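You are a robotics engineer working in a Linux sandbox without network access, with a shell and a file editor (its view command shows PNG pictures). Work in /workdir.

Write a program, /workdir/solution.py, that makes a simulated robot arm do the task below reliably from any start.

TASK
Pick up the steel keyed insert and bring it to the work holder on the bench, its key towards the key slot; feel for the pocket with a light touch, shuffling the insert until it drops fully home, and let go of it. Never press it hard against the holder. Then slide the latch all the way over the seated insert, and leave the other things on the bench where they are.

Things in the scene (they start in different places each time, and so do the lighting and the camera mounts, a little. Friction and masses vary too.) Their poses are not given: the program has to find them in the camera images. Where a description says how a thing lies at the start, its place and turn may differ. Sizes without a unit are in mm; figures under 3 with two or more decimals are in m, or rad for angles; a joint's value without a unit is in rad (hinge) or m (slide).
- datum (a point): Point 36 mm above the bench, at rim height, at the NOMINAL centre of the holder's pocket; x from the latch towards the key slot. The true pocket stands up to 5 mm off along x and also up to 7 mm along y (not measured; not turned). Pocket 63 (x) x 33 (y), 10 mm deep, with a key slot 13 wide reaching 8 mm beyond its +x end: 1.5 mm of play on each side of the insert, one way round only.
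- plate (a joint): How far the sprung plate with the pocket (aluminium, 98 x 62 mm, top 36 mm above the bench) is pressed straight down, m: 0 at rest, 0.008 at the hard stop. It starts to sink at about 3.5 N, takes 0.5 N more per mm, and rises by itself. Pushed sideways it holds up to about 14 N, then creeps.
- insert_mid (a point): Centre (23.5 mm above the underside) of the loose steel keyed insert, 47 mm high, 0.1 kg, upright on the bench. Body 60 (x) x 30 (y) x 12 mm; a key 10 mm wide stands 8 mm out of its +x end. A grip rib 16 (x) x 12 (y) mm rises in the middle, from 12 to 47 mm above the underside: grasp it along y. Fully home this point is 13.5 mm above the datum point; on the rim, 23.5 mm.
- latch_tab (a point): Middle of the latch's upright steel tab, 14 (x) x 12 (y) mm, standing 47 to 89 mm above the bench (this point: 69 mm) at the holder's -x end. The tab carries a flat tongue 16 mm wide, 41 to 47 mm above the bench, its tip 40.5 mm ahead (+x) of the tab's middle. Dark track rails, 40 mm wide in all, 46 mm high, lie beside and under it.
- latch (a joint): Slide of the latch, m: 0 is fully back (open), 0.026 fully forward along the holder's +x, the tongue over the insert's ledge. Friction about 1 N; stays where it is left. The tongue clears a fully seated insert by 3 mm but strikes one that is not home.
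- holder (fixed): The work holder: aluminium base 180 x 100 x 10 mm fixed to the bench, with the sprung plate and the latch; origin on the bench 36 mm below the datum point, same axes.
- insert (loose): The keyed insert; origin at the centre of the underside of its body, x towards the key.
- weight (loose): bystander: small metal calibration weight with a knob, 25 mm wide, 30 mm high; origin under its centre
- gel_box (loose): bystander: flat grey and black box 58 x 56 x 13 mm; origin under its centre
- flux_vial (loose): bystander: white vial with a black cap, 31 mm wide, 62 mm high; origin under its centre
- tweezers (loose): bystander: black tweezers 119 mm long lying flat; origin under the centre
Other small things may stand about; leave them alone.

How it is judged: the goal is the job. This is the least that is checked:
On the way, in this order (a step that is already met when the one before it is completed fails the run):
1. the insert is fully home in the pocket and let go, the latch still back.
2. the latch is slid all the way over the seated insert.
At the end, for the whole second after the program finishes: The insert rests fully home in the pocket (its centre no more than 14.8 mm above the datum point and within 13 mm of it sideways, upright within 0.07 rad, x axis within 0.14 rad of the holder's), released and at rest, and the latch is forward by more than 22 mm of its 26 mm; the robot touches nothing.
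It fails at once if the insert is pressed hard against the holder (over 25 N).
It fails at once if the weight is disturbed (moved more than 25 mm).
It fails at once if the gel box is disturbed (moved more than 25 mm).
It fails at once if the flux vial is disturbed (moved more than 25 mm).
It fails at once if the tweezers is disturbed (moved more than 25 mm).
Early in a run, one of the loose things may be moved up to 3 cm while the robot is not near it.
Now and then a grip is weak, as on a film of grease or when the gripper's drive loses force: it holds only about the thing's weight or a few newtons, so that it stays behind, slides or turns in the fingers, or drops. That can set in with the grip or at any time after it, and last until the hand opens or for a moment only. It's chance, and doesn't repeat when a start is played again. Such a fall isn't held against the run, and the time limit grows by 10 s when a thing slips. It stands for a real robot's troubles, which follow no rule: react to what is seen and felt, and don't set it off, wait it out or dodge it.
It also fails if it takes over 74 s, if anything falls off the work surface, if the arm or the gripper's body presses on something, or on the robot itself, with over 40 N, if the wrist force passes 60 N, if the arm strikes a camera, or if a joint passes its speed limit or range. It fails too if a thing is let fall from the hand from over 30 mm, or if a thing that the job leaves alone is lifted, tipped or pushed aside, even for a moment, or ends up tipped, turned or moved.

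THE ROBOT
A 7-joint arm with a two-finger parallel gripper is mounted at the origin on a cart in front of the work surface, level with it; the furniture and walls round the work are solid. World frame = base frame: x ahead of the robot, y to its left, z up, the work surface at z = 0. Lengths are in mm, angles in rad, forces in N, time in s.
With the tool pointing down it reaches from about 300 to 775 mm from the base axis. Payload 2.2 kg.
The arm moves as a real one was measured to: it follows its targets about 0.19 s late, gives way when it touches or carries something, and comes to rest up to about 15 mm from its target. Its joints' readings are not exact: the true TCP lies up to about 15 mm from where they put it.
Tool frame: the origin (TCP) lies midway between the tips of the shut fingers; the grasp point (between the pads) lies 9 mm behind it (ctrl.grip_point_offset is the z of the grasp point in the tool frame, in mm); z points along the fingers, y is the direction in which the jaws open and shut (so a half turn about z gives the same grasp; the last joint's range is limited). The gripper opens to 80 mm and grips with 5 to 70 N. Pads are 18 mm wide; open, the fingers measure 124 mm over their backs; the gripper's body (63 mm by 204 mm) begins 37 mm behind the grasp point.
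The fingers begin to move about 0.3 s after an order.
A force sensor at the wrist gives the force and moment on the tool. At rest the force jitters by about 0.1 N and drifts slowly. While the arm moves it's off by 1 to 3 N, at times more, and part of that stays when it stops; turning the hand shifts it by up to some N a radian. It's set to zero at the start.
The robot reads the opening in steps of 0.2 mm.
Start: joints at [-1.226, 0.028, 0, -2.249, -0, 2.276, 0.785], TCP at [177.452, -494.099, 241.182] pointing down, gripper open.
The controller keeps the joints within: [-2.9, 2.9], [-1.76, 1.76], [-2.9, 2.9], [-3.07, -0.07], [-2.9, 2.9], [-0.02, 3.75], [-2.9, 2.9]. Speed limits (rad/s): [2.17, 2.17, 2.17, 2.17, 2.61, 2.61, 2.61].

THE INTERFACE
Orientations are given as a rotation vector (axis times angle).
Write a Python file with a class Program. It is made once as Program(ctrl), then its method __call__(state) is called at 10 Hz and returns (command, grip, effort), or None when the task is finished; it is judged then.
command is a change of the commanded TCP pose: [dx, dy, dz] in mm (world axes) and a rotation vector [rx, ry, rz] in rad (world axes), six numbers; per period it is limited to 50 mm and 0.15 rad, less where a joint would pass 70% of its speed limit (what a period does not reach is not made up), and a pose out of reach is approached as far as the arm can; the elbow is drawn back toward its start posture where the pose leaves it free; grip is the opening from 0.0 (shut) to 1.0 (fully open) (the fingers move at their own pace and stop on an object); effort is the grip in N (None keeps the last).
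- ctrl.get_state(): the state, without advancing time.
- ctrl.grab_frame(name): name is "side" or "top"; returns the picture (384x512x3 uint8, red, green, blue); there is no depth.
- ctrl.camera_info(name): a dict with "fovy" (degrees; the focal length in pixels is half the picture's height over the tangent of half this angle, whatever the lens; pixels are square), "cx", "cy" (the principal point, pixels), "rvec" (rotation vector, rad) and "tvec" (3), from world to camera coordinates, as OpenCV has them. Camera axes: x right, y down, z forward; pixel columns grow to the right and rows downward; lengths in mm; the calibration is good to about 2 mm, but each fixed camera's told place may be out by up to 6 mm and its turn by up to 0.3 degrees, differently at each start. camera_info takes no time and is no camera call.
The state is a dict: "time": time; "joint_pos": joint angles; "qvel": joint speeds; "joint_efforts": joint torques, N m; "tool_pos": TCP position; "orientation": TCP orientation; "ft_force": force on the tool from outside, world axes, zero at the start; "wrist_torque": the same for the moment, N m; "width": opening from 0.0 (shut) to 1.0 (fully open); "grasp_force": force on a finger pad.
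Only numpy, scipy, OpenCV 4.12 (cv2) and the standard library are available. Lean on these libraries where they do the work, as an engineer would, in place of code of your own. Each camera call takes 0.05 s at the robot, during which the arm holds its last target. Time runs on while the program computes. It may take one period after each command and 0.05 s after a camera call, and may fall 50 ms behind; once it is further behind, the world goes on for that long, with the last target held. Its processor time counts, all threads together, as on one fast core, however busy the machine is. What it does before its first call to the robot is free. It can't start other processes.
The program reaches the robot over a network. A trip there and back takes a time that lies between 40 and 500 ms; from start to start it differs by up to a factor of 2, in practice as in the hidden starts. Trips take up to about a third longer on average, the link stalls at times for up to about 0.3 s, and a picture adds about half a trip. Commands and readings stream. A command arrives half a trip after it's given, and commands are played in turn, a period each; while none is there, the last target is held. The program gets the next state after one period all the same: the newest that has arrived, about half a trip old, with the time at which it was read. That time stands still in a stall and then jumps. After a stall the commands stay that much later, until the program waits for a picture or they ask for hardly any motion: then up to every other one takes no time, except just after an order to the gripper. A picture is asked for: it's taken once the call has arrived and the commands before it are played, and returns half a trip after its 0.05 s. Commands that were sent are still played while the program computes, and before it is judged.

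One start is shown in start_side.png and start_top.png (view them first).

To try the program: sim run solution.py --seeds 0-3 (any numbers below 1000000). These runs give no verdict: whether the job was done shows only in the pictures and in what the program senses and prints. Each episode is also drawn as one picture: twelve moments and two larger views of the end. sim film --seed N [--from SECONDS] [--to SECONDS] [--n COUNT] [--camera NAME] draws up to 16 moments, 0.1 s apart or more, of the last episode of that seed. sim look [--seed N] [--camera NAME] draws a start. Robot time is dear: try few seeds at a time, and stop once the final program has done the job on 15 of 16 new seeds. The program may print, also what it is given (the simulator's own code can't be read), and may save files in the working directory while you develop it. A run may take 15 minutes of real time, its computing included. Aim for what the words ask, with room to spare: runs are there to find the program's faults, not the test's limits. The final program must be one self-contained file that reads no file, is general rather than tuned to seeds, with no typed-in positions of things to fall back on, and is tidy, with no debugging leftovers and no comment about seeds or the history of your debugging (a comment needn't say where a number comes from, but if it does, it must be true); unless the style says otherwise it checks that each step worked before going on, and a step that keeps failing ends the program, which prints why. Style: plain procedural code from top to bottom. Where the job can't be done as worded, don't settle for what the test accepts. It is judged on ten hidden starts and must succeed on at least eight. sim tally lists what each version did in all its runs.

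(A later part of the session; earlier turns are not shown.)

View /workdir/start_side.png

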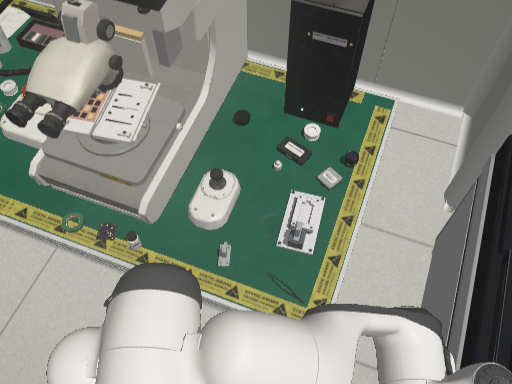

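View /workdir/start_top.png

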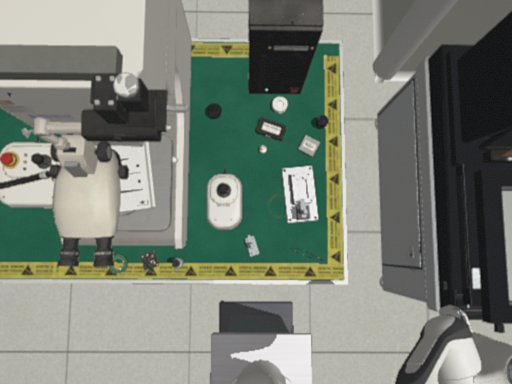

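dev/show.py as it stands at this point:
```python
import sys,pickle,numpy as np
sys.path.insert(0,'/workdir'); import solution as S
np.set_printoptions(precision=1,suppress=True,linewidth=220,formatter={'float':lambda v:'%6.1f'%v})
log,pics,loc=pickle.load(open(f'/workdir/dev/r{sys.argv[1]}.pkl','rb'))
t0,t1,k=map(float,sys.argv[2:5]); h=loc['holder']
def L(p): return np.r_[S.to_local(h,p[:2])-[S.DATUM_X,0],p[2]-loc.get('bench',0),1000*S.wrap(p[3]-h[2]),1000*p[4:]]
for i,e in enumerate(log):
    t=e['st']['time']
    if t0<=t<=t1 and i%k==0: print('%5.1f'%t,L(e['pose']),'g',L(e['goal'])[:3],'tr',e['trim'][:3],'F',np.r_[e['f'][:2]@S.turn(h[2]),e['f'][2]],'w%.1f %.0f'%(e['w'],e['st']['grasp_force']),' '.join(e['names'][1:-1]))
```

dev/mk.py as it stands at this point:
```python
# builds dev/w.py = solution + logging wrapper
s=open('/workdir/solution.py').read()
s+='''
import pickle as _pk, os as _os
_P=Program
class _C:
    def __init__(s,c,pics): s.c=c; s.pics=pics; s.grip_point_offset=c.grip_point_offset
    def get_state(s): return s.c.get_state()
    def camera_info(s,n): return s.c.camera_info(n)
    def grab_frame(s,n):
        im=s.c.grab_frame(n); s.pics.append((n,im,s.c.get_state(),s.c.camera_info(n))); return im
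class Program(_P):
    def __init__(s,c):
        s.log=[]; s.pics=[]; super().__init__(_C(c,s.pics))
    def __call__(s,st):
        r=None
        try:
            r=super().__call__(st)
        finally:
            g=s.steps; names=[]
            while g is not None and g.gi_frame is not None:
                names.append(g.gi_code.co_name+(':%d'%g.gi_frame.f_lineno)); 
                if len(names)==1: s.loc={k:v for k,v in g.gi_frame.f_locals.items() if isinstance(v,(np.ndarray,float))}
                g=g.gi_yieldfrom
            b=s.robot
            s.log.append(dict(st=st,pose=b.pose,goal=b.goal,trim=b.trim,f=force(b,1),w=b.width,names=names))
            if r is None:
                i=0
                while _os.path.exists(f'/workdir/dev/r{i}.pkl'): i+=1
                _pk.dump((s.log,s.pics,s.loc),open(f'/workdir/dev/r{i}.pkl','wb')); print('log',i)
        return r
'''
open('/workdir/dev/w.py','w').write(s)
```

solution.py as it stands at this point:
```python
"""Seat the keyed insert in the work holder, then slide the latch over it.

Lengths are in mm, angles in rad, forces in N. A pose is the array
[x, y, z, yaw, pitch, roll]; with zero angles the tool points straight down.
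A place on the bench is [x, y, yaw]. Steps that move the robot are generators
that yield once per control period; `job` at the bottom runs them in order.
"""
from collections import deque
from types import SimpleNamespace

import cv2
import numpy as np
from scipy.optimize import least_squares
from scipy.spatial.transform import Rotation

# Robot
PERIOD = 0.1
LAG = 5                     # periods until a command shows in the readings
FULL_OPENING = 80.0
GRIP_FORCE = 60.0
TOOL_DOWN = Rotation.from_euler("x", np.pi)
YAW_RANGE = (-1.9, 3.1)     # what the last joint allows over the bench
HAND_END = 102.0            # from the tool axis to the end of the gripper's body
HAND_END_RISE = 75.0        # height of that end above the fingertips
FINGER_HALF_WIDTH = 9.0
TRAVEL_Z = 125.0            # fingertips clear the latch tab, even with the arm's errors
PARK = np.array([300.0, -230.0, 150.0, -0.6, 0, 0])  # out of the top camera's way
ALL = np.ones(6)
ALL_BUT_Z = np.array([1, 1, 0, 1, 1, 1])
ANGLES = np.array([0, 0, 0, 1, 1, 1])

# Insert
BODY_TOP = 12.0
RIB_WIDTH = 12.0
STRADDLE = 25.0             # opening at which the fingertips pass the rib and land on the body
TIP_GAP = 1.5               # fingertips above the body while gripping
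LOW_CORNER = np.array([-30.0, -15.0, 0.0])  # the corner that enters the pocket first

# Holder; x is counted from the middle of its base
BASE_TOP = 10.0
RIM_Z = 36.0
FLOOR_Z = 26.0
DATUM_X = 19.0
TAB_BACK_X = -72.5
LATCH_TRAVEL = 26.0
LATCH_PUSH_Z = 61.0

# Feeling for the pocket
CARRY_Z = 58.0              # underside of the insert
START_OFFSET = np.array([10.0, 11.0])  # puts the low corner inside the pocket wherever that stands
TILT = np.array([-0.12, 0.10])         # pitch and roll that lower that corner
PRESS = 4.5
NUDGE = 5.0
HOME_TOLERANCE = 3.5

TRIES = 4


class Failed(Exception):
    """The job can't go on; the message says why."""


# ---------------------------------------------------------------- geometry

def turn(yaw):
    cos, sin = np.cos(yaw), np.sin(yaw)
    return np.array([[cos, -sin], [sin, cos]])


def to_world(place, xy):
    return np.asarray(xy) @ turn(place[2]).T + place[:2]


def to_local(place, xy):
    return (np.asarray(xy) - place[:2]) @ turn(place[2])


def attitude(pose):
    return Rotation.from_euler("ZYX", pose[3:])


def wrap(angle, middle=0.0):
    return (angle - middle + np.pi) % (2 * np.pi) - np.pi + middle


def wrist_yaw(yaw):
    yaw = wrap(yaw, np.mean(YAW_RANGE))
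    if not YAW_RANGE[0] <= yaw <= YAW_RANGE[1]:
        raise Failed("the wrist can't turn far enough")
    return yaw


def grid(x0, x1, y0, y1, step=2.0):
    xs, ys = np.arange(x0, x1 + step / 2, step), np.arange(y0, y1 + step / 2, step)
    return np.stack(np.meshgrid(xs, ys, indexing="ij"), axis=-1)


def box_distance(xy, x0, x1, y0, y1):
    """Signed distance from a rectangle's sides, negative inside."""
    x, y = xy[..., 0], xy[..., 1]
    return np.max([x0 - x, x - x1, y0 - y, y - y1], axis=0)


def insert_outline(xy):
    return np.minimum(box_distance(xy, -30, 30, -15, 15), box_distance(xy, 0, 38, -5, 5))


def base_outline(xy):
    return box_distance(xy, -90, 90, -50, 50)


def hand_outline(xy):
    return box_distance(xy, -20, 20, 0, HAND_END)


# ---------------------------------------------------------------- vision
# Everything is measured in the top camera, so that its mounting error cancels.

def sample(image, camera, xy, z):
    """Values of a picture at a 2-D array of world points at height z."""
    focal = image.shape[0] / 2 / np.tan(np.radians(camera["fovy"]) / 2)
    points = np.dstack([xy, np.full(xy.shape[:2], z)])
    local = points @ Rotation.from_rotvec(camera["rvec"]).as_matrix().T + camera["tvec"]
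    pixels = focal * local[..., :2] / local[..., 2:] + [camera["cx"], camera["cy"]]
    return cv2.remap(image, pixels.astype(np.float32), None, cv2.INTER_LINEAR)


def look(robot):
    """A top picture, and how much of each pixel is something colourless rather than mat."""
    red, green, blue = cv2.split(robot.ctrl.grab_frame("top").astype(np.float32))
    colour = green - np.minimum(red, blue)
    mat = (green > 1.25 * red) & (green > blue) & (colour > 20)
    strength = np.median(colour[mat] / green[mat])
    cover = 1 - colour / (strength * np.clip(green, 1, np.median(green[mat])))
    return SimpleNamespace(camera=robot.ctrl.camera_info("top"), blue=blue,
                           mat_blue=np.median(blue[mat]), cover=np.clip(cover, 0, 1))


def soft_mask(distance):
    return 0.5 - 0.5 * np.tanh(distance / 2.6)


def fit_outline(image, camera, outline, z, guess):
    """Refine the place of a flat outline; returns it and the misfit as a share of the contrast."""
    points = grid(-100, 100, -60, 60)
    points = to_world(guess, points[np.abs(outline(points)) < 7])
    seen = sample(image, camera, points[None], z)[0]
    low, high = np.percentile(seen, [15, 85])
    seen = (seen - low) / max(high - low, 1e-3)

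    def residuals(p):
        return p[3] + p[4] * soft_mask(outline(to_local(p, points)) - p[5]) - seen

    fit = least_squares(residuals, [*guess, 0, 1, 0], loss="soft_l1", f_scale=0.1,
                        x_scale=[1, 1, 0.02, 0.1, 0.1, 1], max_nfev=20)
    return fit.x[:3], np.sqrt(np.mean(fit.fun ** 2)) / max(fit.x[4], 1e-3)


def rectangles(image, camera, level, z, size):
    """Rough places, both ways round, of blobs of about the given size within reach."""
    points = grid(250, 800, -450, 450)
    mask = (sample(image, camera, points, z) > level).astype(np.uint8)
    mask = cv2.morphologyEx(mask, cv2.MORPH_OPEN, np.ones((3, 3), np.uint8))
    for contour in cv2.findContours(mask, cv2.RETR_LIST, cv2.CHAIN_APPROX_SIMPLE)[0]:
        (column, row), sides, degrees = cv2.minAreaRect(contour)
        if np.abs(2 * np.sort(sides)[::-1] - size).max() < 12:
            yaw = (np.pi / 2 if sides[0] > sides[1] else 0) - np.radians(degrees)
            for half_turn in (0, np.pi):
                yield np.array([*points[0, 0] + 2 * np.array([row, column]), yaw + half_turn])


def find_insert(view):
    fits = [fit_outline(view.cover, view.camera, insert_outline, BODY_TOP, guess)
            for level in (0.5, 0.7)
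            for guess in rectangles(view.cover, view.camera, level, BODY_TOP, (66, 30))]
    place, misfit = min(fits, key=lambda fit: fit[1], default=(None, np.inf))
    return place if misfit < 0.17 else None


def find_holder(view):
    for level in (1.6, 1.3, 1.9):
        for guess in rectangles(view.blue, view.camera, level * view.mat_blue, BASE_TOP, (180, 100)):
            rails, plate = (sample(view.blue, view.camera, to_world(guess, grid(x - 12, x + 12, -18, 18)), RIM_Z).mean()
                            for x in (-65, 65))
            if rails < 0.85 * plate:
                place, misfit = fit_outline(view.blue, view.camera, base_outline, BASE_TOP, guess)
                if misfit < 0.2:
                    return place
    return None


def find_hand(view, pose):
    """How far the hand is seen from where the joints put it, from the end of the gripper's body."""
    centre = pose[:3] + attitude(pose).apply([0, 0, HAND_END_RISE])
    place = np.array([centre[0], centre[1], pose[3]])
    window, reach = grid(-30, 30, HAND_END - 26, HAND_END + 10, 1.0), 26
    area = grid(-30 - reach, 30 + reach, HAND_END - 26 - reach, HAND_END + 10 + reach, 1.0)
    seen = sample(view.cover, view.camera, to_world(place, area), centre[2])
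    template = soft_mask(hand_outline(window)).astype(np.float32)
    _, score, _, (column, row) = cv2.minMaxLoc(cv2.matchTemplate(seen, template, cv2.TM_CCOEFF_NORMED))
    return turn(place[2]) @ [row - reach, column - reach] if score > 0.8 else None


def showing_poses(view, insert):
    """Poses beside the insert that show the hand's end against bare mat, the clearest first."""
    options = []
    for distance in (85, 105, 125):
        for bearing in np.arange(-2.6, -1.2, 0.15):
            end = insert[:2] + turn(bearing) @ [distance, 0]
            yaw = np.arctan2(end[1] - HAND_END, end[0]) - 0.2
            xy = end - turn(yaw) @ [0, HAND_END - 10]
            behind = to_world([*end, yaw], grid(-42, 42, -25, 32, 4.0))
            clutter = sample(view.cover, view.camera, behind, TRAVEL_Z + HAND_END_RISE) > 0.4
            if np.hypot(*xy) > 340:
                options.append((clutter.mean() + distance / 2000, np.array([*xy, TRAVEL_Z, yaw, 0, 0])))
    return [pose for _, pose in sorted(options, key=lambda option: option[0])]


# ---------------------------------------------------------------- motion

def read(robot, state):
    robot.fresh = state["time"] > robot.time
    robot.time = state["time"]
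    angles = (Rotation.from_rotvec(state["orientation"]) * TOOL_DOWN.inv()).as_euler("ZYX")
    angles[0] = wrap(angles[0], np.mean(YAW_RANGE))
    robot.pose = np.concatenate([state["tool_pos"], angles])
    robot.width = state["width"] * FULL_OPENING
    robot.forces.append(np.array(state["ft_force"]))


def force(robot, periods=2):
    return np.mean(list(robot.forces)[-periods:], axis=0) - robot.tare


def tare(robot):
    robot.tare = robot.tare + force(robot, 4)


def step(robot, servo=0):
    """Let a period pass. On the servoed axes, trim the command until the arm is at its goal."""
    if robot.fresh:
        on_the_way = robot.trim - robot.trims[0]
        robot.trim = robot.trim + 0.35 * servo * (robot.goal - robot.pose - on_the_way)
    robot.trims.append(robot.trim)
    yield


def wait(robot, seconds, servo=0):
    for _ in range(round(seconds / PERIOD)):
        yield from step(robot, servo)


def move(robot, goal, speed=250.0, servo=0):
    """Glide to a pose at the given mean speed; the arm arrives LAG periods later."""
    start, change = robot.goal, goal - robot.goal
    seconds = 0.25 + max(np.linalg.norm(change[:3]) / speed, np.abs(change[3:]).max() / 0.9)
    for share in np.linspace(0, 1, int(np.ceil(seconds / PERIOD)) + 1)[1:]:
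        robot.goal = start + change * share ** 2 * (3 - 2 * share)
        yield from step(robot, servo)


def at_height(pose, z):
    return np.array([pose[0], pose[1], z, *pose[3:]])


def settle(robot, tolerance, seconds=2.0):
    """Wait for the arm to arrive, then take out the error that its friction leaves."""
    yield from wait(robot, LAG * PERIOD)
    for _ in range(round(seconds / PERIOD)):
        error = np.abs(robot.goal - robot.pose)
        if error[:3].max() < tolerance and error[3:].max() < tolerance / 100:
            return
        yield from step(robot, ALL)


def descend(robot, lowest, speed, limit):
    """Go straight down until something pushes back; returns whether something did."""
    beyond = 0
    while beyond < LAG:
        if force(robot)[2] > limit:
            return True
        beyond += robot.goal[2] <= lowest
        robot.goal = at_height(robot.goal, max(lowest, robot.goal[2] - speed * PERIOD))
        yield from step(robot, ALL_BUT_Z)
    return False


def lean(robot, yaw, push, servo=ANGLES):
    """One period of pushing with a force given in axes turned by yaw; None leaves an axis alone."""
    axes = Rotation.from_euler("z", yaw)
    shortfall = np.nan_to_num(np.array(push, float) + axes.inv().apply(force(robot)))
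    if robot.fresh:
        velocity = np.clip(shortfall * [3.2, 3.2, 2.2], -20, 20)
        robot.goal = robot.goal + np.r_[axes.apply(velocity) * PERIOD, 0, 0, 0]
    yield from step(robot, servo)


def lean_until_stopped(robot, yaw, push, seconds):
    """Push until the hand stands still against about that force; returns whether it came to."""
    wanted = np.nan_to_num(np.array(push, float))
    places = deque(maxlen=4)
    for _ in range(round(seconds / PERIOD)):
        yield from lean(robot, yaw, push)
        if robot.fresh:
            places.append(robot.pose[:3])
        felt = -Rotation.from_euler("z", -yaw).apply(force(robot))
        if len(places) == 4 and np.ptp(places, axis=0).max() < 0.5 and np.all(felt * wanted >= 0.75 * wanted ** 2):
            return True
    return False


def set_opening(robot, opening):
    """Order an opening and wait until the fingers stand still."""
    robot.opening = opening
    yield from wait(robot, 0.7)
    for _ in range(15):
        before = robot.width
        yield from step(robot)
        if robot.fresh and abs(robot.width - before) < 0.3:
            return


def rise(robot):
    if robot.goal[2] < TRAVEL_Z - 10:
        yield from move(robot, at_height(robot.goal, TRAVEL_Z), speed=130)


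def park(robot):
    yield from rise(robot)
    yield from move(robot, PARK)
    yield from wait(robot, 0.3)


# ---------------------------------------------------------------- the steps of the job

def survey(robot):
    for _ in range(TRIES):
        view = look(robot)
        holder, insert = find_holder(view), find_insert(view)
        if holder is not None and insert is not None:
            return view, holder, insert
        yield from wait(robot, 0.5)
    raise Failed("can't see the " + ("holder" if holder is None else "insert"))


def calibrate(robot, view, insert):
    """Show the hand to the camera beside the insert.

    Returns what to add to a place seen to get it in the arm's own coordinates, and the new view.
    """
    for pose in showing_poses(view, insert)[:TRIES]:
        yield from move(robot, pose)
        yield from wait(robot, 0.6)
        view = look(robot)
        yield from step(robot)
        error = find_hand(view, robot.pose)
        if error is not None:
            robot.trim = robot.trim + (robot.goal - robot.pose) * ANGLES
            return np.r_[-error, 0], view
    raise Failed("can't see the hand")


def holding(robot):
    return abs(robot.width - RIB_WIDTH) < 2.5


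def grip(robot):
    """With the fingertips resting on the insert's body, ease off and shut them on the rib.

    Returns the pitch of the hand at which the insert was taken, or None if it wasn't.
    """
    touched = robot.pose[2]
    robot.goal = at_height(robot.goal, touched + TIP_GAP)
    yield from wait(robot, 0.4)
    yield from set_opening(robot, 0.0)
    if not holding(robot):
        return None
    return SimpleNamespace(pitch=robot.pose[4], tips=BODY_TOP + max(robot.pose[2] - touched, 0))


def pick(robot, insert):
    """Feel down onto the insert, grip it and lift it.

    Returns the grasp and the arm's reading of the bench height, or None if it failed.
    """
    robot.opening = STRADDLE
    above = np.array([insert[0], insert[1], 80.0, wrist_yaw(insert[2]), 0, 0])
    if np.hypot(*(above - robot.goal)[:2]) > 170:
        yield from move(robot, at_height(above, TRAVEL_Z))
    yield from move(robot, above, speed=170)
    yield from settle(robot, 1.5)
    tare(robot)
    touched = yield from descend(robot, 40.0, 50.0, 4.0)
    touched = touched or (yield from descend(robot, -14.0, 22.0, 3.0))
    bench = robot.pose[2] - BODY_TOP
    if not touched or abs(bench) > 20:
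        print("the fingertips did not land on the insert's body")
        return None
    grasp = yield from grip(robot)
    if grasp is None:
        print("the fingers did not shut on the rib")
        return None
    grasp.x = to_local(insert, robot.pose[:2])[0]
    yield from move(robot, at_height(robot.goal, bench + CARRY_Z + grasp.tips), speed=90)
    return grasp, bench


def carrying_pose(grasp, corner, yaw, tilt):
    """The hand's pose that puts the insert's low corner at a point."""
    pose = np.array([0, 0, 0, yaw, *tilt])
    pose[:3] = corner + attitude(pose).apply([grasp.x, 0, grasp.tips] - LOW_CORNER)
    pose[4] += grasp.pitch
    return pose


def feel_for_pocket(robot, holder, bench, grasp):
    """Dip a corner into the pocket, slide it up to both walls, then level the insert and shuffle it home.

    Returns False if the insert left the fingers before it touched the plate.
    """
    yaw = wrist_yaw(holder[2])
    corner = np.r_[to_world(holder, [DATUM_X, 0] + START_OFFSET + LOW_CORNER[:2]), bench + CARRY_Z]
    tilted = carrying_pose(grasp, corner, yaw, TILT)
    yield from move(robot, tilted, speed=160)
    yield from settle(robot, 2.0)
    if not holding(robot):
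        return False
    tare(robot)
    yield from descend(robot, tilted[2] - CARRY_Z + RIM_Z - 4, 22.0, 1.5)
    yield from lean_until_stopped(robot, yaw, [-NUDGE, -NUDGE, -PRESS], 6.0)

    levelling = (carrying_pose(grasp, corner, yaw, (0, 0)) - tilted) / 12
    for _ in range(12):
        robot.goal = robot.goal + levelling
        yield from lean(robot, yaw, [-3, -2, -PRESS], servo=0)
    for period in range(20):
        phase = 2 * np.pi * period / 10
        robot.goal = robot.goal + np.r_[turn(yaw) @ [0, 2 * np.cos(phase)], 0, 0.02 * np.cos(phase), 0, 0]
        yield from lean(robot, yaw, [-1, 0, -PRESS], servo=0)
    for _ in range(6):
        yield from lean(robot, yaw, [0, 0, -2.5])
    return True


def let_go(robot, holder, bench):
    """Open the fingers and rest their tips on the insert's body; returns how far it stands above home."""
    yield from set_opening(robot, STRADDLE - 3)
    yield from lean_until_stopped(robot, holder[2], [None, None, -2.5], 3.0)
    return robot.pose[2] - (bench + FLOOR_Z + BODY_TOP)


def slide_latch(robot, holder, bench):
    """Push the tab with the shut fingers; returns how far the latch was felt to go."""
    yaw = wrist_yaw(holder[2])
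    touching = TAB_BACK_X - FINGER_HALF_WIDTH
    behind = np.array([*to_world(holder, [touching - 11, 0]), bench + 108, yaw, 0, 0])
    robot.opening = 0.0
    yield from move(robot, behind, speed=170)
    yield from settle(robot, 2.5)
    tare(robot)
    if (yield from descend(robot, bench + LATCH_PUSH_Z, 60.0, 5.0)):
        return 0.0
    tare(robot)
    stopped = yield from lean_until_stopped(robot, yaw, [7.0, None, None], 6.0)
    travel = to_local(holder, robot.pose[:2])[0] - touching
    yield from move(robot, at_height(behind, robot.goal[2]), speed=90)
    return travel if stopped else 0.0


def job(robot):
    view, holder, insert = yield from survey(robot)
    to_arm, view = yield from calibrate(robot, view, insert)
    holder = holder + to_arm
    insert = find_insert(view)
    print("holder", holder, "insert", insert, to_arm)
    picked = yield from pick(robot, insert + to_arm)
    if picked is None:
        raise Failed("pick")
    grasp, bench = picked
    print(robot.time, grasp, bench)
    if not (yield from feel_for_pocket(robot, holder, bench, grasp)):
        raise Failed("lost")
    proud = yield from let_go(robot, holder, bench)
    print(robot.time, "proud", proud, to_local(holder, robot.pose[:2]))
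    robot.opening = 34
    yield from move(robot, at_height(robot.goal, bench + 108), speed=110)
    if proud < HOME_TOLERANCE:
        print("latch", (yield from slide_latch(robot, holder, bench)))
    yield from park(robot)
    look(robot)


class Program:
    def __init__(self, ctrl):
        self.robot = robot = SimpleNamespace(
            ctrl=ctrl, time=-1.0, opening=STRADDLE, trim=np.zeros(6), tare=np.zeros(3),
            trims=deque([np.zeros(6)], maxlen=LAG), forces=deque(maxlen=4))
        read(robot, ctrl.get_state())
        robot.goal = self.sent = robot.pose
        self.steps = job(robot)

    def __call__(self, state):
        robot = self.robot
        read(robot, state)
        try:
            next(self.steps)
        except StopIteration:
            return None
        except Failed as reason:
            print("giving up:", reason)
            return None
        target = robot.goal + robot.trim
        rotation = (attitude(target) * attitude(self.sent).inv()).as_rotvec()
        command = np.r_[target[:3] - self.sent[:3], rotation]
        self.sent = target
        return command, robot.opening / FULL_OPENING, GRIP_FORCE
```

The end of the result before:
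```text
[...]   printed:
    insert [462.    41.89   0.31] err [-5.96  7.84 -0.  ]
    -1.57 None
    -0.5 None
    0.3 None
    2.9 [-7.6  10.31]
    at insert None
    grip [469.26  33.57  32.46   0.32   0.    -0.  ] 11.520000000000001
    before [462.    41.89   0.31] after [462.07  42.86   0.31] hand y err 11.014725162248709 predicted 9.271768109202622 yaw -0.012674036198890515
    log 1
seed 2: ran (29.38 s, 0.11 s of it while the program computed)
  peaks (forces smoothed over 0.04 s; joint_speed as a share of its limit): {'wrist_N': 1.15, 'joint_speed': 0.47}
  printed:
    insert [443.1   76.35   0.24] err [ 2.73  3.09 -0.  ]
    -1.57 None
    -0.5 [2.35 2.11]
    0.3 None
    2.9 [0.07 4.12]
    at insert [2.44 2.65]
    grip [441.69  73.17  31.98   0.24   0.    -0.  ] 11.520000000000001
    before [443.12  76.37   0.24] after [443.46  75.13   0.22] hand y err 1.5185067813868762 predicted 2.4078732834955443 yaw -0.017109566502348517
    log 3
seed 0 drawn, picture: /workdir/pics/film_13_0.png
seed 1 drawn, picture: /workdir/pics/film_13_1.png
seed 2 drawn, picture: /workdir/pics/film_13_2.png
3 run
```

```bash
cd /workdir; python3 - <<'E'
s=open('solution.py').read()
s=s.replace('''def holding(robot):''','''def peek(robot, insert, to_arm):
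    """Look at the insert from right behind it; returns its place as seen, or None."""
    xy = (insert + to_arm)[:2]
    xy = xy * (1 - 88 / np.hypot(*xy))
    yield from move(robot, np.array([*xy, 95.0, wrist_yaw(insert[2]), 0, 0]), speed=200)
    yield from wait(robot, 0.4)
    return find_insert(look(robot))


def holding(robot):''')
s=s.replace('''    insert = find_insert(view)
    print("holder"''','''    print(insert, find_insert(view))
    insert = yield from peek(robot, insert, to_arm)
    print("holder"''')
open('solution.py','w').write(s)
E
sed -i 's/^import pickle as _pk/np.set_printoptions(precision=2,suppress=True)\nimport pickle as _pk/' dev/mk.py
python3 dev/mk.py; sim run dev/w.py --seeds 0; python3 dev/show.py 4 7 80 2
```

```text
seed 0: ran (36.63 s, 0.06 s of it while the program computed)
  peaks (forces smoothed over 0.04 s; joint_speed as a share of its limit): {'wrist_N': 7.91, 'joint_speed': 0.28}
  printed:
    [428.59  82.42   0.26] [428.6   82.42   0.26]
    holder [ 572.61 -173.35   -0.22] insert [431.11  65.37   0.27] [-1.76 -1.38  0.  ]
    11.7667 namespace(pitch=np.float64(-0.007623289104615072), tips=np.float64(12.290194710238573), x=np.float64(2.445222145903623)) 4.216964032599666
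    24.4667 proud 2.4280831541165284 [18.37  4.28]
    latch 29.47069933993312
    log 4
seed 0 drawn, picture: /workdir/pics/film_14_0.png
1 run
  7.1 [-212.0  198.7   71.5  485.5   -0.1   -3.5] g [-209.8  201.1   50.8] tr [   3.8    3.2    0.3] F [  -0.2    0.0    0.6] w25.0 0 pick:402 descend:284
  7.3 [-213.5  198.9   62.4  481.8   16.5    0.3] g [-209.8  201.1   40.8] tr [   5.2    3.5    0.3] F [  -0.4    0.5    0.1] w25.0 0 pick:402 descend:284
  7.5 [-212.3  200.0   52.7  479.2   16.5    3.8] g [-209.8  201.1   35.8] tr [   5.7    3.5    0.3] F [   0.1    0.4    0.2] w25.0 0 pick:402 descend:284
  7.7 [-211.4  200.6   42.6  477.1   11.3    5.9] g [-209.8  201.1   35.8] tr [   5.9    3.5    0.3] F [  -0.2    0.4   -0.5] w25.0 0 pick:402 descend:284
  7.9 [-210.9  201.0   37.8  477.9   11.2    5.2] g [-209.8  201.1   35.8] tr [   6.4    3.4    0.3] F [   0.3    0.3    0.3] w25.0 0 pick:402 descend:284
  8.1 [-209.7  201.3   38.0  479.5    7.8    2.2] g [-209.8  201.1   31.4] tr [   6.0    3.4    0.3] F [   0.1    0.4    0.3] w25.0 0 pick:403 descend:284
  8.3 [-208.7  201.5   37.8  480.5    3.3   -0.5] g [-209.8  201.1   27.0] tr [   5.5    3.3    0.3] F [   0.1    0.3    0.4] w25.0 0 pick:403 descend:284
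  8.5 [-209.2  201.3   34.4  481.1    2.2   -1.4] g [-209.8  201.1   22.6] tr [   5.5    3.3    0.3] F [  -0.1    0.0    0.3] w25.0 0 pick:403 descend:284
  8.7 [-210.3  200.9   29.6  481.4    2.5   -1.3] g [-209.8  201.1   18.2] tr [   5.8    3.4    0.3] F [   0.0   -0.2   -0.1] w25.0 0 pick:403 descend:284
  8.9 [-210.7  200.8   25.2  481.7    1.5   -1.5] g [-209.8  201.1   13.8] tr [   6.1    3.4    0.3] F [  -0.1    0.2   -0.0] w25.0 0 pick:403 descend:284
  9.1 [-210.4  200.8   21.0  482.1    0.9   -1.8] g [-209.8  201.1    9.4] tr [   6.2    3.5    0.3] F [  -0.2   -0.4    0.2] w25.0 0 pick:403 descend:284
  9.3 [-210.1  201.0   16.7  482.4    0.9   -1.9] g [-209.8  201.1    5.0] tr [   6.2    3.5    0.3] F [   0.4    0.3    0.5] w25.0 0 pick:403 descend:284
  9.4 [-210.0  201.0   12.7  482.2    0.7   -1.7] g [-209.8  201.1    0.6] tr [   6.3    3.4    0.3] F [   0.0    0.2    0.3] w25.0 0 pick:403 descend:284
  9.7 [-209.1  201.4   12.0  480.1   -3.3   -2.5] g [-209.8  201.1   13.5] tr [   6.0    3.4    0.3] F [  -1.6   -0.9    5.7] w25.0 3 pick:408 grip:383 wait:250
  9.9 [-208.5  201.7   12.0  477.9   -6.2   -3.0] g [-209.8  201.1   13.5] tr [   6.0    3.4    0.3] F [  -1.5   -1.2    6.8] w25.0 3 pick:408 grip:383 wait:250
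 10.1 [-208.0  201.9   12.2  472.2   -7.2   -1.9] g [-209.8  201.1   13.5] tr [   6.0    3.4    0.3] F [  -0.1   -0.2    0.5] w25.0 0 pick:408 grip:384 set_opening:315 wait:250
 10.3 [-207.9  202.0   12.2  470.2   -7.4   -1.0] g [-209.8  201.1   13.5] tr [   6.0    3.4    0.3] F [   0.0   -0.0    0.3] w25.0 0 pick:408 grip:384 set_opening:315 wait:250
 10.5 [-208.0  202.6   12.3  470.2   -7.5   -0.1] g [-209.8  201.1   13.5] tr [   6.0    3.4    0.3] F [   0.3    0.4    0.4] w24.6 0 pick:408 grip:384 set_opening:315 wait:250
 10.7 [-207.9  202.7   12.3  470.1   -7.7    0.2] g [-209.8  201.1   13.5] tr [   6.0    3.4    0.3] F [   0.2    0.1    0.5] w11.5 60 pick:408 grip:384 set_opening:315 wait:250
 10.9 [-208.0  202.8   12.3  470.1   -7.6    0.2] g [-209.8  201.1   15.4] tr [   6.0    3.4    0.3] F [  -0.3   -0.1    1.6] w11.5 60 pick:413 move:259
 11.1 [-207.9  202.8   12.3  470.0   -7.6    0.2] g [-209.8  201.1   28.2] tr [   6.0    3.4    0.3] F [  -0.5   -0.1    2.1] w11.5 60 pick:413 move:259
 11.3 [-207.6  203.0   12.7  470.0   -8.6    0.7] g [-209.8  201.1   46.6] tr [   6.0    3.4    0.3] F [  -0.4    0.1   -1.4] w11.5 60 pick:413 move:259
 11.5 [-204.2  203.6   20.4  469.9  -15.1   -0.6] g [-209.8  201.1   63.1] tr [   6.0    3.4    0.3] F [  -0.1   -0.0   -2.7] w11.5 60 pick:413 move:259
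 11.7 [-199.5  203.9   38.4  469.5  -16.5   -4.0] g [-209.8  201.1   70.3] tr [   6.0    3.4    0.3] F [   0.3   -0.4   -1.0] w11.5 60 pick:413 move:259
 11.9 [-197.7  204.0   56.3  469.5  -18.6   -6.6] g [-204.2  196.2   70.4] tr [   6.0    3.4    0.3] F [  -0.4   -0.1   -1.0] w11.5 60 feel_for_pocket:433 move:259
 12.1 [-198.7  203.6   64.3  468.0  -20.8   -6.8] g [-188.9  182.9   70.8] tr [   6.0    3.4    0.3] F [   0.3    0.0   -1.2] w11.5 60 feel_for_pocket:433 move:259
 12.3 [-197.2  199.8   64.8  454.0  -21.8   -2.5] g [-166.1  163.1   71.3] tr [   6.0    3.4    0.3] F [  -0.9    1.0   -1.6] w11.5 60 feel_for_pocket:433 move:259
 12.5 [-185.3  185.4   68.2  419.2  -34.0    2.9] g [-138.2  138.9   72.0] tr [   6.0    3.4    0.3] F [  -1.0    1.8   -0.9] w11.5 60 feel_for_pocket:433 move:259
 12.7 [-162.7  163.1   73.3  367.3  -53.3   10.7] g [-107.5  112.2   72.7] tr [   6.0    3.4    0.3] F [  -0.8    0.3   -1.5] w11.5 60 feel_for_pocket:433 move:259
 12.9 [-135.1  137.5   75.1  305.5  -70.2   21.5] g [ -76.2   85.0   73.5] tr [   6.0    3.4    0.3] F [  -0.3    0.9   -1.3] w11.5 60 feel_for_pocket:433 move:259
 13.1 [-104.9  110.5   75.6  238.5  -86.9   33.7] g [ -46.6   59.3   74.2] tr [   6.0    3.4    0.3] F [   0.7    2.0   -1.3] w11.5 60 feel_for_pocket:433 move:259
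 13.3 [ -74.3   83.5   76.1  171.1 -103.7   46.3] g [ -21.0   37.1   74.8] tr [   6.0    3.4    0.3] F [  -0.4    2.1   -1.6] w11.5 60 feel_for_pocket:433 move:259
 13.5 [ -45.7   58.3   76.4  108.2 -119.2   58.5] g [  -1.6   20.3   75.2] tr [   6.0    3.4    0.3] F [  -0.1    1.8   -0.8] w11.5 60 feel_for_pocket:433 move:259
 13.7 [ -21.1   37.0   76.3   56.7 -132.2   68.8] g [   9.1   11.0   75.5] tr [   6.0    3.4    0.3] F [   1.1    2.1   -1.4] w11.5 60 feel_for_pocket:433 move:259
 13.9 [  -2.7   21.0   75.6   23.0 -141.9   75.8] g [  10.6    9.7   75.5] tr [   6.0    3.4    0.3] F [   0.3    1.9   -1.2] w11.5 60 feel_for_pocket:434 settle:268 wait:250
 14.1 [   7.5   12.3   74.4    8.4 -146.5   78.1] g [  10.6    9.7   75.5] tr [   6.0    3.4    0.3] F [   0.9    2.4   -1.2] w11.5 60 feel_for_pocket:434 settle:268 wait:250
 14.3 [  10.0   11.1   73.4    6.6 -147.1   78.5] g [  10.6    9.7   75.5] tr [   6.0    3.4    0.3] F [   0.5    1.9   -1.4] w11.5 60 feel_for_pocket:434 settle:268 wait:250
 14.5 [  10.2   12.2   73.4    7.5 -147.4   80.1] g [  10.6    9.7   75.5] tr [   6.0    2.1    1.5] F [   0.9    2.1   -1.3] w11.5 60 feel_for_pocket:434 settle:273
 14.7 [  10.0   12.5   73.5    6.1 -143.5   84.9] g [  10.6    9.7   75.5] tr [   5.9    1.2    2.0] F [   0.7    2.2   -1.5] w11.5 60 feel_for_pocket:434 settle:273
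 14.9 [  10.2   10.9   74.7    1.4 -136.1   92.7] g [  10.6    9.7   73.3] tr [   6.0    1.3    1.9] F [  -0.1   -0.2   -0.2] w11.5 60 feel_for_pocket:438 descend:284
 15.1 [  10.7    9.7   75.4   -2.2 -134.7   96.9] g [  10.6    9.7   68.9] tr [   5.9    1.5    1.9] F [  -0.0    0.1    0.1] w11.5 60 feel_for_pocket:438 descend:284
 15.3 [  10.1   10.7   73.2   -2.2 -131.6  100.0] g [  10.6    9.7   64.5] tr [   6.0    0.9    1.9] F [   0.1    0.1    0.2] w11.5 60 feel_for_pocket:438 descend:284
 15.5 [   9.4   11.3   68.7   -3.0 -125.8  103.4] g [  10.6    9.7   60.1] tr [   6.4    0.2    1.9] F [  -0.1    0.1   -0.1] w11.5 60 feel_for_pocket:438 descend:284
 15.7 [   9.2   10.9   64.2   -4.9 -120.7  105.9] g [  10.6    9.7   55.7] tr [   6.8   -0.0    1.9] F [   0.7    0.3   -0.3] w11.5 60 feel_for_pocket:438 descend:284
 15.9 [   9.0   10.8   60.2   -6.3 -116.3  108.2] g [  10.6    9.7   51.3] tr [   7.1   -0.4    1.9] F [  -0.1    0.5    0.1] w11.5 60 feel_for_pocket:438 descend:284
 16.1 [   8.6   10.9   56.2   -4.7 -111.6  109.0] g [  10.6    9.7   49.5] tr [   7.7   -1.0    1.9] F [   0.4    0.0    0.2] w11.5 60 feel_for_pocket:438 descend:284
 16.3 [   8.8   10.5   52.3   -2.2 -111.8  107.2] g [  10.6    9.7   49.5] tr [   8.1   -1.3    1.9] F [   0.2   -0.2    0.3] w11.5 60 feel_for_pocket:438 descend:284
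 16.4 [   9.9   10.1   52.1   -0.9 -116.2  105.5] g [  10.6    9.7   49.5] tr [   8.0   -1.3    1.9] F [  -0.4   -0.3    0.8] w11.5 60 feel_for_pocket:438 descend:284
 16.7 [  11.0    9.8   52.2    1.6 -121.6  103.5] g [   7.3    6.6   48.0] tr [   8.0   -1.3    1.9] F [  -0.2    0.3    0.9] w11.5 60 feel_for_pocket:439 lean_until_stopped:303 lean:295
 16.9 [  11.4    9.2   52.1    2.2 -124.2  102.7] g [   4.0    3.6   46.4] tr [   8.0   -1.3    1.9] F [   0.1    0.4    1.3] w11.5 60 feel_for_pocket:439 lean_until_stopped:303 lean:295
 17.1 [  11.7    6.6   51.8   -1.4 -126.9  102.7] g [   0.8    0.5   45.2] tr [   8.0   -1.3    1.9] F [   0.3    0.3    2.5] w11.5 60 feel_for_pocket:439 lean_until_stopped:303 lean:295
 17.3 [  10.4    3.0   50.6   -6.4 -128.3  102.4] g [  -2.4   -2.5   44.1] tr [   8.0   -1.3    1.9] F [   0.4    0.0    0.3] w11.5 60 feel_for_pocket:439 lean_until_stopped:303 lean:295
 17.5 [   8.0    0.9   47.9   -8.9 -128.8  102.1] g [  -5.7   -5.5   43.2] tr [   8.0   -1.3    1.9] F [  -0.5    0.7    3.6] w11.5 60 feel_for_pocket:439 lean_until_stopped:303 lean:295
 17.7 [   7.8    0.8   47.6   -9.7 -132.6  103.4] g [  -8.9   -7.7   42.6] tr [   8.0   -1.3    1.9] F [   0.3    1.9    3.6] w11.5 60 feel_for_pocket:439 lean_until_stopped:303 lean:295
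 17.9 [   6.9    0.8   46.7   -8.2 -135.4  105.0] g [ -11.8   -9.1   42.3] tr [   8.0   -1.3    1.9] F [   1.0    3.5    4.0] w11.5 60 feel_for_pocket:439 lean_until_stopped:303 lean:295
 18.1 [   5.4    0.7   45.5   -6.0 -134.7  105.7] g [ -14.3   -9.8   42.3] tr [   8.0   -1.3    1.9] F [   1.3    4.6    4.9] w11.5 60 feel_for_pocket:439 lean_until_stopped:303 lean:295
 18.3 [   3.8    0.7   44.9   -4.4 -133.7  105.3] g [ -16.6  -10.1   42.3] tr [   8.0   -1.3    1.9] F [   1.2    4.4    4.4] w11.5 60 feel_for_pocket:439 lean_until_stopped:303 lean:295
 18.5 [   1.4    0.8   44.9   -2.7 -131.8  104.4] g [ -19.0  -10.4   42.2] tr [   8.0   -1.3    1.9] F [   1.5    5.2    2.8] w11.5 60 feel_for_pocket:439 lean_until_stopped:303 lean:295
 18.7 [  -1.2    1.0   43.6   -0.8 -128.4  103.9] g [ -21.1  -10.4   41.9] tr [   8.0   -1.3    1.9] F [   2.2    4.7    3.7] w11.5 60 feel_for_pocket:439 lean_until_stopped:303 lean:295
 18.9 [  -1.3    1.1   44.2   -0.2 -131.9  102.6] g [ -22.5  -10.5   41.5] tr [   8.0   -1.3    1.9] F [   3.5    5.0    3.6] w11.5 60 feel_for_pocket:439 lean_until_stopped:303 lean:295
 19.1 [  -1.4    1.1   44.5    0.2 -136.1  101.4] g [ -23.1  -10.6   41.0] tr [   8.0   -1.3    1.9] F [   4.6    4.7    3.4] w11.5 60 feel_for_pocket:439 lean_until_stopped:303 lean:295
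 19.3 [  -1.5    1.1   44.6    1.4 -136.9  100.6] g [ -21.6   -8.5   39.7] tr [   8.0   -1.3    1.9] F [   5.0    5.0    3.4] w11.5 60 feel_for_pocket:444 lean:295
 19.5 [  -1.5    1.1   44.6    7.9 -136.9   97.1] g [ -20.1   -6.2   38.3] tr [   8.0   -1.3    1.9] F [   4.5    5.8    3.4] w11.5 60 feel_for_pocket:444 lean:295
 19.7 [  -1.5    1.4   44.5   12.1 -134.8   87.3] g [ -18.6   -4.4   36.9] tr [   8.0   -1.3    1.9] F [   5.0    4.3    2.8] w11.5 60 feel_for_pocket:444 lean:295
 19.9 [  -1.5    1.7   44.4   12.9 -127.2   69.6] g [ -16.4   -3.4   35.1] tr [   8.0   -1.3    1.9] F [   7.0    2.0    0.7] w11.5 60 feel_for_pocket:444 lean:295
 20.1 [  -1.4    1.9   43.9   13.6 -109.4   51.8] g [ -13.5   -3.3   32.7] tr [   8.0   -1.3    1.9] F [   6.6    2.0    1.1] w11.5 60 feel_for_pocket:444 lean:295
 20.3 [  -1.1    1.9   42.9   13.9  -86.2   36.0] g [ -11.4   -3.3   30.7] tr [   8.0   -1.3    1.9] F [   5.0    1.4    2.5] w11.5 60 feel_for_pocket:444 lean:295
 20.5 [  -0.8    1.9   41.9   14.3  -61.5   20.9] g [  -9.5    1.2   30.2] tr [   8.0   -1.3    1.9] F [   3.5    1.5    3.7] w11.5 60 feel_for_pocket:448 lean:295
 20.7 [  -0.5    2.3   40.3   24.1  -42.8    7.7] g [  -8.3    1.9   30.0] tr [   8.0   -1.3    1.9] F [   2.3    0.5    3.9] w11.5 60 feel_for_pocket:448 lean:295
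 20.9 [  -0.2    2.7   39.3   37.0  -37.0    1.3] g [  -7.9   -1.6   29.9] tr [   8.0   -1.3    1.9] F [   1.2   -0.2    4.7] w11.5 60 feel_for_pocket:448 lean:295
 21.1 [  -0.2    2.5   39.2   36.6  -34.3    1.0] g [  -7.9   -3.7   30.0] tr [   8.0   -1.3    1.9] F [   0.9    1.0    4.8] w11.5 60 feel_for_pocket:448 lean:295
 21.3 [  -0.1    1.9   39.1   15.0  -33.0    1.2] g [  -7.9   -0.3   30.2] tr [   8.0   -1.3    1.9] F [   1.2    2.6    5.0] w11.5 60 feel_for_pocket:448 lean:295
 21.5 [   0.0    1.8   39.1    5.1  -32.6    1.3] g [  -8.0    4.8   30.4] tr [   8.0   -1.3    1.9] F [   0.7    1.6    4.8] w11.5 60 feel_for_pocket:448 lean:295
 21.7 [  -0.0    2.1   39.1    9.6  -32.2   -0.3] g [  -8.1    5.2   30.5] tr [   8.0   -1.3    1.9] F [   0.5    0.0    4.5] w11.5 60 feel_for_pocket:448 lean:295
 21.9 [  -0.2    3.2   39.0   27.7  -30.6   -4.1] g [  -8.5    1.5   30.7] tr [   8.0   -1.3    1.9] F [   0.9   -0.8    5.2] w11.5 60 feel_for_pocket:448 lean:295
 22.1 [  -0.2    3.3   39.0   28.8  -30.6   -4.5] g [  -8.5   -1.1   31.0] tr [   8.0   -1.3    1.9] F [   1.1    0.1    5.1] w11.5 60 feel_for_pocket:448 lean:295
 22.1 [  -0.2    3.1   39.0   26.3  -30.5   -4.5] g [  -8.5    1.2   31.0] tr [   8.0   -1.3    1.9] F [   0.7    0.8    4.6] w11.5 60 feel_for_pocket:448 lean:295
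 22.5 [  -0.4    1.8   38.9    3.9  -30.3   -5.0] g [  -8.0    2.2   32.0] tr [   8.0   -1.3    1.9] F [   0.7    1.7    4.7] w11.5 60 feel_for_pocket:450 lean:295
 22.7 [  -0.4    1.9   38.9    3.9  -30.3   -5.0] g [  -7.5    3.1   33.0] tr [   8.0   -1.3    1.9] F [   0.7    0.6    4.8] w11.5 60 feel_for_pocket:450 lean:295
 22.9 [  -0.5    1.9   39.5    3.8  -24.0   -4.5] g [  -6.7    3.5   33.9] tr [   8.0   -1.3    1.9] F [   1.3    0.6    4.4] w11.5 60 feel_for_pocket:450 lean:295
 23.1 [  -0.5    1.9   40.6    3.8  -15.6   -3.9] g [  -6.7    3.5   33.9] tr [   8.0   -1.3    1.9] F [   0.7   -0.8    4.1] w11.5 60 let_go:456 set_opening:315 wait:250
 23.3 [  -0.4    1.9   40.7    3.8  -10.7   -3.5] g [  -6.7    3.5   33.9] tr [   8.0   -1.3    1.9] F [   0.6   -0.6    3.0] w11.5 60 let_go:456 set_opening:315 wait:250
 23.5 [  -0.4    1.9   40.6    3.8   -8.6   -3.3] g [  -6.7    3.5   33.9] tr [   8.0   -1.3    1.9] F [   0.3   -0.8    3.4] w11.5 60 let_go:456 set_opening:315 wait:250
 23.7 [  -0.6    3.9   40.4    6.9   -7.1   -3.2] g [  -6.7    3.5   33.9] tr [   8.0   -1.3    1.9] F [  -0.4    0.1    3.7] w21.1 1 let_go:456 set_opening:318
 23.9 [  -0.6    4.3   40.4    7.6   -6.9   -3.2] g [  -6.7    3.5   34.3] tr [   8.0   -1.3    1.9] F [  -0.3    1.3    4.0] w21.9 1 let_go:457 lean_until_stopped:303 lean:295
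 24.1 [  -0.6    4.3   40.4    7.6   -6.9   -3.2] g [  -6.7    3.5   34.9] tr [   8.0   -1.3    1.9] F [  -0.1    1.1    3.9] w21.9 1 let_go:457 lean_until_stopped:303 lean:295
 24.1 [  -0.6    4.3   40.4    7.6   -6.9   -3.2] g [  -6.7    3.5   34.9] tr [   8.0   -1.3    1.9] F [  -0.1    1.1    3.9] w21.9 1 let_go:457 lean_until_stopped:303 lean:295
 24.5 [  -0.6    4.3   40.4    7.6   -6.7   -3.2] g [  -6.7    3.5   37.2] tr [   8.0   -1.3    1.9] F [  -0.2    1.1    4.0] w21.9 1 move:259
 24.7 [  -0.6    4.3   40.5    7.6   -6.6   -3.2] g [  -6.7    3.5   50.9] tr [   8.0   -1.3    1.9] F [  -0.2    1.4    3.9] w21.9 1 move:259
 24.9 [  -0.6    4.3   40.7    7.6   -5.3   -3.1] g [  -6.7    3.5   71.6] tr [   8.0   -1.3    1.9] F [  -0.4    0.7    2.4] w21.9 0 move:259
 25.1 [   0.6    4.2   42.9    7.5   -2.0   -2.8] g [  -6.7    3.5   92.3] tr [   8.0   -1.3    1.9] F [   0.1    0.2    0.8] w30.9 0 move:259
 25.3 [   3.3    4.1   57.4    7.5   -1.2   -2.5] g [  -6.7    3.5  106.0] tr [   8.0   -1.3    1.9] F [   0.4   -0.9    1.1] w33.9 0 move:259
 25.5 [   5.4    4.0   81.0    7.4   -2.5   -2.2] g [ -10.3    3.4  108.0] tr [   8.0   -1.3    1.9] F [   0.2    0.3    1.6] w33.9 0 slide_latch:467 move:259
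 25.7 [   6.3    4.0   99.7    7.3   -3.7   -2.0] g [ -33.9    2.6  108.0] tr [   8.0   -1.3    1.9] F [  -0.4    0.0    2.2] w33.9 0 slide_latch:467 move:259
 25.9 [   5.3    4.1  105.2    7.3   -2.9   -1.8] g [ -67.8    1.5  108.0] tr [   8.0   -1.3    1.9] F [   0.6   -0.1    2.0] w33.9 0 slide_latch:467 move:259
 26.1 [ -11.3    4.3  101.4    5.8   20.0   -0.2] g [ -98.3    0.4  108.0] tr [   8.0   -1.3    1.9] F [   0.3   -0.5    2.2] w24.8 0 slide_latch:467 move:259
 26.3 [ -40.5    3.1  100.4    0.1   34.4    0.6] g [-111.5    0.0  108.0] tr [   8.0   -1.3    1.9] F [  -0.0    0.2    1.3] w5.1 0 slide_latch:467 move:259
 26.5 [ -73.1    2.1  101.7   -6.1   39.1    1.1] g [-111.5    0.0  108.0] tr [   8.0   -1.3    1.9] F [   0.3   -0.0    1.9] w0.5 0 slide_latch:468 settle:268 wait:250
 26.7 [ -95.4    2.4  104.1   -9.3   39.8    1.6] g [-111.5    0.0  108.0] tr [   8.0   -1.3    1.9] F [  -0.6    0.7    2.0] w0.5 0 slide_latch:468 settle:268 wait:250
 26.9 [-101.3    2.8  106.0   -9.5   37.9    1.6] g [-111.5    0.0  108.0] tr [   4.3   -1.5    2.6] F [  -0.5   -0.2    1.7] w0.5 0 slide_latch:468 settle:273
 26.9 [-101.5    2.8  106.0   -9.5   37.6    1.6] g [-111.5    0.0  108.0] tr [   2.0   -1.6    3.1] F [  -0.0   -0.0    1.7] w0.5 0 slide_latch:468 settle:273
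 27.3 [-103.5    2.1  105.0  -10.4   26.6    0.8] g [-111.5    0.0  108.0] tr [   0.4   -1.6    4.1] F [   0.3    0.3    1.5] w0.5 0 slide_latch:468 settle:273
 27.5 [-106.0    1.2  105.3   -8.0   17.3    0.2] g [-111.5    0.0  108.0] tr [  -1.7   -1.6    5.0] F [  -0.2    0.3    2.0] w0.5 0 slide_latch:468 settle:273
 27.7 [-108.3    0.5  106.8   -5.3   12.1   -0.1] g [-111.5    0.0  108.0] tr [  -2.1   -1.5    5.0] F [  -0.3    0.1    1.4] w0.5 0 slide_latch:468 settle:273
 27.9 [-109.9    0.1  107.9   -2.8    6.2   -0.5] g [-111.5    0.0   96.0] tr [  -2.2   -1.4    5.0] F [  -0.1   -0.4    0.0] w0.5 0 slide_latch:470 descend:284
 28.1 [-111.3    0.0  107.1   -1.8    2.3   -0.8] g [-111.5    0.0   84.0] tr [  -2.3   -1.5    5.0] F [   0.5   -0.2    0.2] w0.5 0 slide_latch:470 descend:284
 28.3 [-114.3    0.3  102.1   -1.1   -2.0   -1.3] g [-111.5    0.0   72.0] tr [  -1.0   -1.9    5.0] F [  -0.5   -0.1   -0.1] w0.5 0 slide_latch:470 descend:284
 28.4 [-115.6    0.3   94.4   -0.5   -3.2   -1.6] g [-111.5    0.0   61.0] tr [   0.5   -2.3    5.0] F [  -0.7   -0.3    0.6] w0.5 0 slide_latch:470 descend:284
 28.4 [-115.6    0.3   94.4   -0.5   -3.2   -1.6] g [-111.5    0.0   61.0] tr [   0.5   -2.3    5.0] F [  -0.7   -0.3    0.6] w0.5 0 slide_latch:470 descend:284
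 28.9 [-118.0    0.2   70.9    0.1    1.2   -2.0] g [-111.5    0.0   61.0] tr [   3.5   -3.0    5.0] F [  -0.4    0.0    0.0] w0.5 0 slide_latch:470 descend:284
 29.1 [-117.4    0.1   68.2    0.3    0.6   -2.1] g [-109.5    0.0   61.0] tr [   4.6   -3.3    5.0] F [   0.1   -0.2    0.1] w0.5 0 slide_latch:473 lean_until_stopped:303 lean:295
 29.3 [-114.7   -0.2   68.3    0.5   -2.2   -2.4] g [-105.5    0.0   61.0] tr [   4.6   -3.3    5.0] F [   0.2   -0.1    0.0] w0.5 0 slide_latch:473 lean_until_stopped:303 lean:295
 29.5 [-111.3   -0.6   68.6    0.6   -6.0   -2.8] g [-101.5    0.0   61.0] tr [   4.6   -3.3    5.0] F [   0.0    0.2   -0.0] w0.5 0 slide_latch:473 lean_until_stopped:303 lean:295
 29.7 [-107.1   -1.0   68.5    0.7  -10.0   -3.3] g [ -97.5    0.0   61.0] tr [   4.6   -3.3    5.0] F [   0.1    0.1   -0.7] w0.5 0 slide_latch:473 lean_until_stopped:303 lean:295
 29.9 [-102.5   -1.4   68.1    0.7  -14.0   -3.8] g [ -93.5    0.0   61.0] tr [   4.6   -3.3    5.0] F [  -0.1    0.1   -0.2] w0.5 0 slide_latch:473 lean_until_stopped:303 lean:295
 30.1 [ -97.7   -1.8   67.7    0.8  -18.1   -4.2] g [ -89.5    0.0   61.0] tr [   4.6   -3.3    5.0] F [   0.3   -0.2   -0.1] w0.5 0 slide_latch:473 lean_until_stopped:303 lean:295
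 30.1 [ -95.7   -2.0   67.5    0.8  -19.3   -4.4] g [ -87.5    0.0   61.0] tr [   4.6   -3.3    5.0] F [  -0.2   -0.1    0.2] w0.5 0 slide_latch:473 lean_until_stopped:303 lean:295
 30.5 [ -91.3   -2.3   67.4    1.1   -9.9   -3.5] g [ -83.5    0.0   61.0] tr [   4.6   -3.3    5.0] F [  -0.7    0.6    0.4] w0.5 1 slide_latch:473 lean_until_stopped:303 lean:295
 30.7 [ -88.2   -2.3   67.5    1.5   -5.4   -2.9] g [ -79.7    0.0   61.0] tr [   4.6   -3.3    5.0] F [  -1.3    0.5    0.7] w0.5 1 slide_latch:473 lean_until_stopped:303 lean:295
 30.9 [ -84.3   -2.3   67.5    2.0   -3.2   -2.6] g [ -76.1    0.0   61.0] tr [   4.6   -3.3    5.0] F [  -1.2    0.6    0.9] w0.5 1 slide_latch:473 lean_until_stopped:303 lean:295
 31.1 [ -80.4   -2.4   67.6    2.5   -1.9   -2.3] g [ -72.5    0.0   61.0] tr [   4.6   -3.3    5.0] F [  -1.2    0.4    0.7] w0.5 1 slide_latch:473 lean_until_stopped:303 lean:295
 31.3 [ -76.7   -2.4   67.6    3.0   -1.5   -2.1] g [ -68.6    0.0   61.0] tr [   4.6   -3.3    5.0] F [  -0.8    0.9    0.1] w0.5 1 slide_latch:473 lean_until_stopped:303 lean:295
 31.5 [ -73.1   -2.4   67.6    3.5   -0.9   -1.9] g [ -65.0    0.0   61.0] tr [   4.6   -3.3    5.0] F [  -1.7    0.9    0.9] w0.5 1 slide_latch:473 lean_until_stopped:303 lean:295
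 31.7 [ -71.0   -2.4   67.7    3.8    4.1   -1.4] g [ -61.7    0.0   61.0] tr [   4.6   -3.3    5.0] F [  -3.3    0.1    1.2] w0.5 2 slide_latch:473 lean_until_stopped:303 lean:295
 31.8 [ -71.0   -2.5   67.7    3.7    9.2   -0.9] g [ -60.0    0.0   61.0] tr [   4.6   -3.3    5.0] F [  -5.0    0.1    2.9] w0.5 3 slide_latch:473 lean_until_stopped:303 lean:295
 32.1 [ -71.0   -2.5   67.8    3.7   14.5   -0.4] g [ -61.7    0.0   61.0] tr [   4.6   -3.3    5.0] F [  -6.7    0.2    3.1] w0.5 3 slide_latch:475 move:259
 32.3 [ -71.0   -2.5   67.8    3.6   14.7   -0.4] g [ -73.3    0.0   61.0] tr [   4.6   -3.3    5.0] F [  -7.2    0.2    3.4] w0.5 4 slide_latch:475 move:259
 32.5 [ -71.2   -2.5   67.7    3.6   15.0   -0.3] g [ -90.0    0.0   61.0] tr [   4.6   -3.3    5.0] F [  -4.7    0.4    3.5] w0.5 2 slide_latch:475 move:259
 32.7 [ -73.4   -2.8   66.2    2.7   18.8    0.0] g [-105.0    0.0   61.0] tr [   4.6   -3.3    5.0] F [   1.0   -0.3    0.3] w0.5 0 slide_latch:475 move:259
 32.9 [ -84.8   -3.6   59.4   -0.7   24.8    0.5] g [-111.5    0.0   61.0] tr [   4.6   -3.3    5.0] F [   0.6   -0.3   -0.5] w0.5 0 slide_latch:475 move:259
 33.1 [ -97.8   -3.7   57.7   -3.1   26.7    0.8] g [-111.5    0.0   70.3] tr [   4.6   -3.3    5.0] F [  -0.1    0.1    0.2] w0.5 0 park:329 rise:325 move:259
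 33.3 [-103.3   -3.4   61.2   -3.5   24.8    0.8] g [-111.5    0.0   90.9] tr [   4.6   -3.3    5.0] F [   0.7    0.4   -0.2] w0.5 0 park:329 rise:325 move:259
 33.5 [-100.6   -3.6   72.0   -3.5    7.1   -0.7] g [-111.5    0.0  111.4] tr [   4.6   -3.3    5.0] F [  -0.3    0.3   -0.2] w0.5 0 park:329 rise:325 move:259
 33.7 [ -98.6   -3.7   91.9   -3.6   -1.4   -1.0] g [-111.5    0.0  120.8] tr [   4.6   -3.3    5.0] F [   0.7   -0.2    0.5] w0.5 0 park:329 rise:325 move:259
 33.9 [ -98.3   -3.6  113.1   -3.6   -4.7   -0.8] g [-125.6   -9.9  123.0] tr [   4.6   -3.3    5.0] F [   0.5   -0.1    0.8] w0.5 0 park:330 move:259
 34.1 [-101.6   -4.7  121.9   -6.4   -6.1   -0.7] g [-160.1  -34.2  128.3] tr [   4.6   -3.3    5.0] F [   0.8    0.5    0.0] w0.5 0 park:330 move:259
 34.3 [-120.0  -17.9  121.0  -38.1    9.0    0.7] g [-203.3  -64.6  135.0] tr [   4.6   -3.3    5.0] F [   1.1    0.3   -0.5] w0.5 0 park:330 move:259
 34.5 [-155.5  -48.0  125.0 -119.2   24.6    0.1] g [-243.6  -93.0  141.2] tr [   4.6   -3.3    5.0] F [   1.4    0.8   -0.6] w0.5 0 park:330 move:259
 34.7 [-199.2  -80.7  133.7 -223.2   29.6    4.8] g [-269.4 -111.2  145.2] tr [   4.6   -3.3    5.0] F [   0.7    0.9    1.2] w0.5 0 park:330 move:259
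 34.9 [-238.6 -105.6  141.6 -315.3   26.0   14.3] g [-273.1 -113.8  145.8] tr [   4.6   -3.3    5.0] F [  -0.2    2.3    0.4] w0.5 0 park:331 wait:250
 35.1 [-261.5 -116.9  146.6 -363.3   19.5   18.2] g [-273.1 -113.8  145.8] tr [   4.6   -3.3    5.0] F [   0.7    0.7   -0.4] w0.5 0 park:331 wait:250
```

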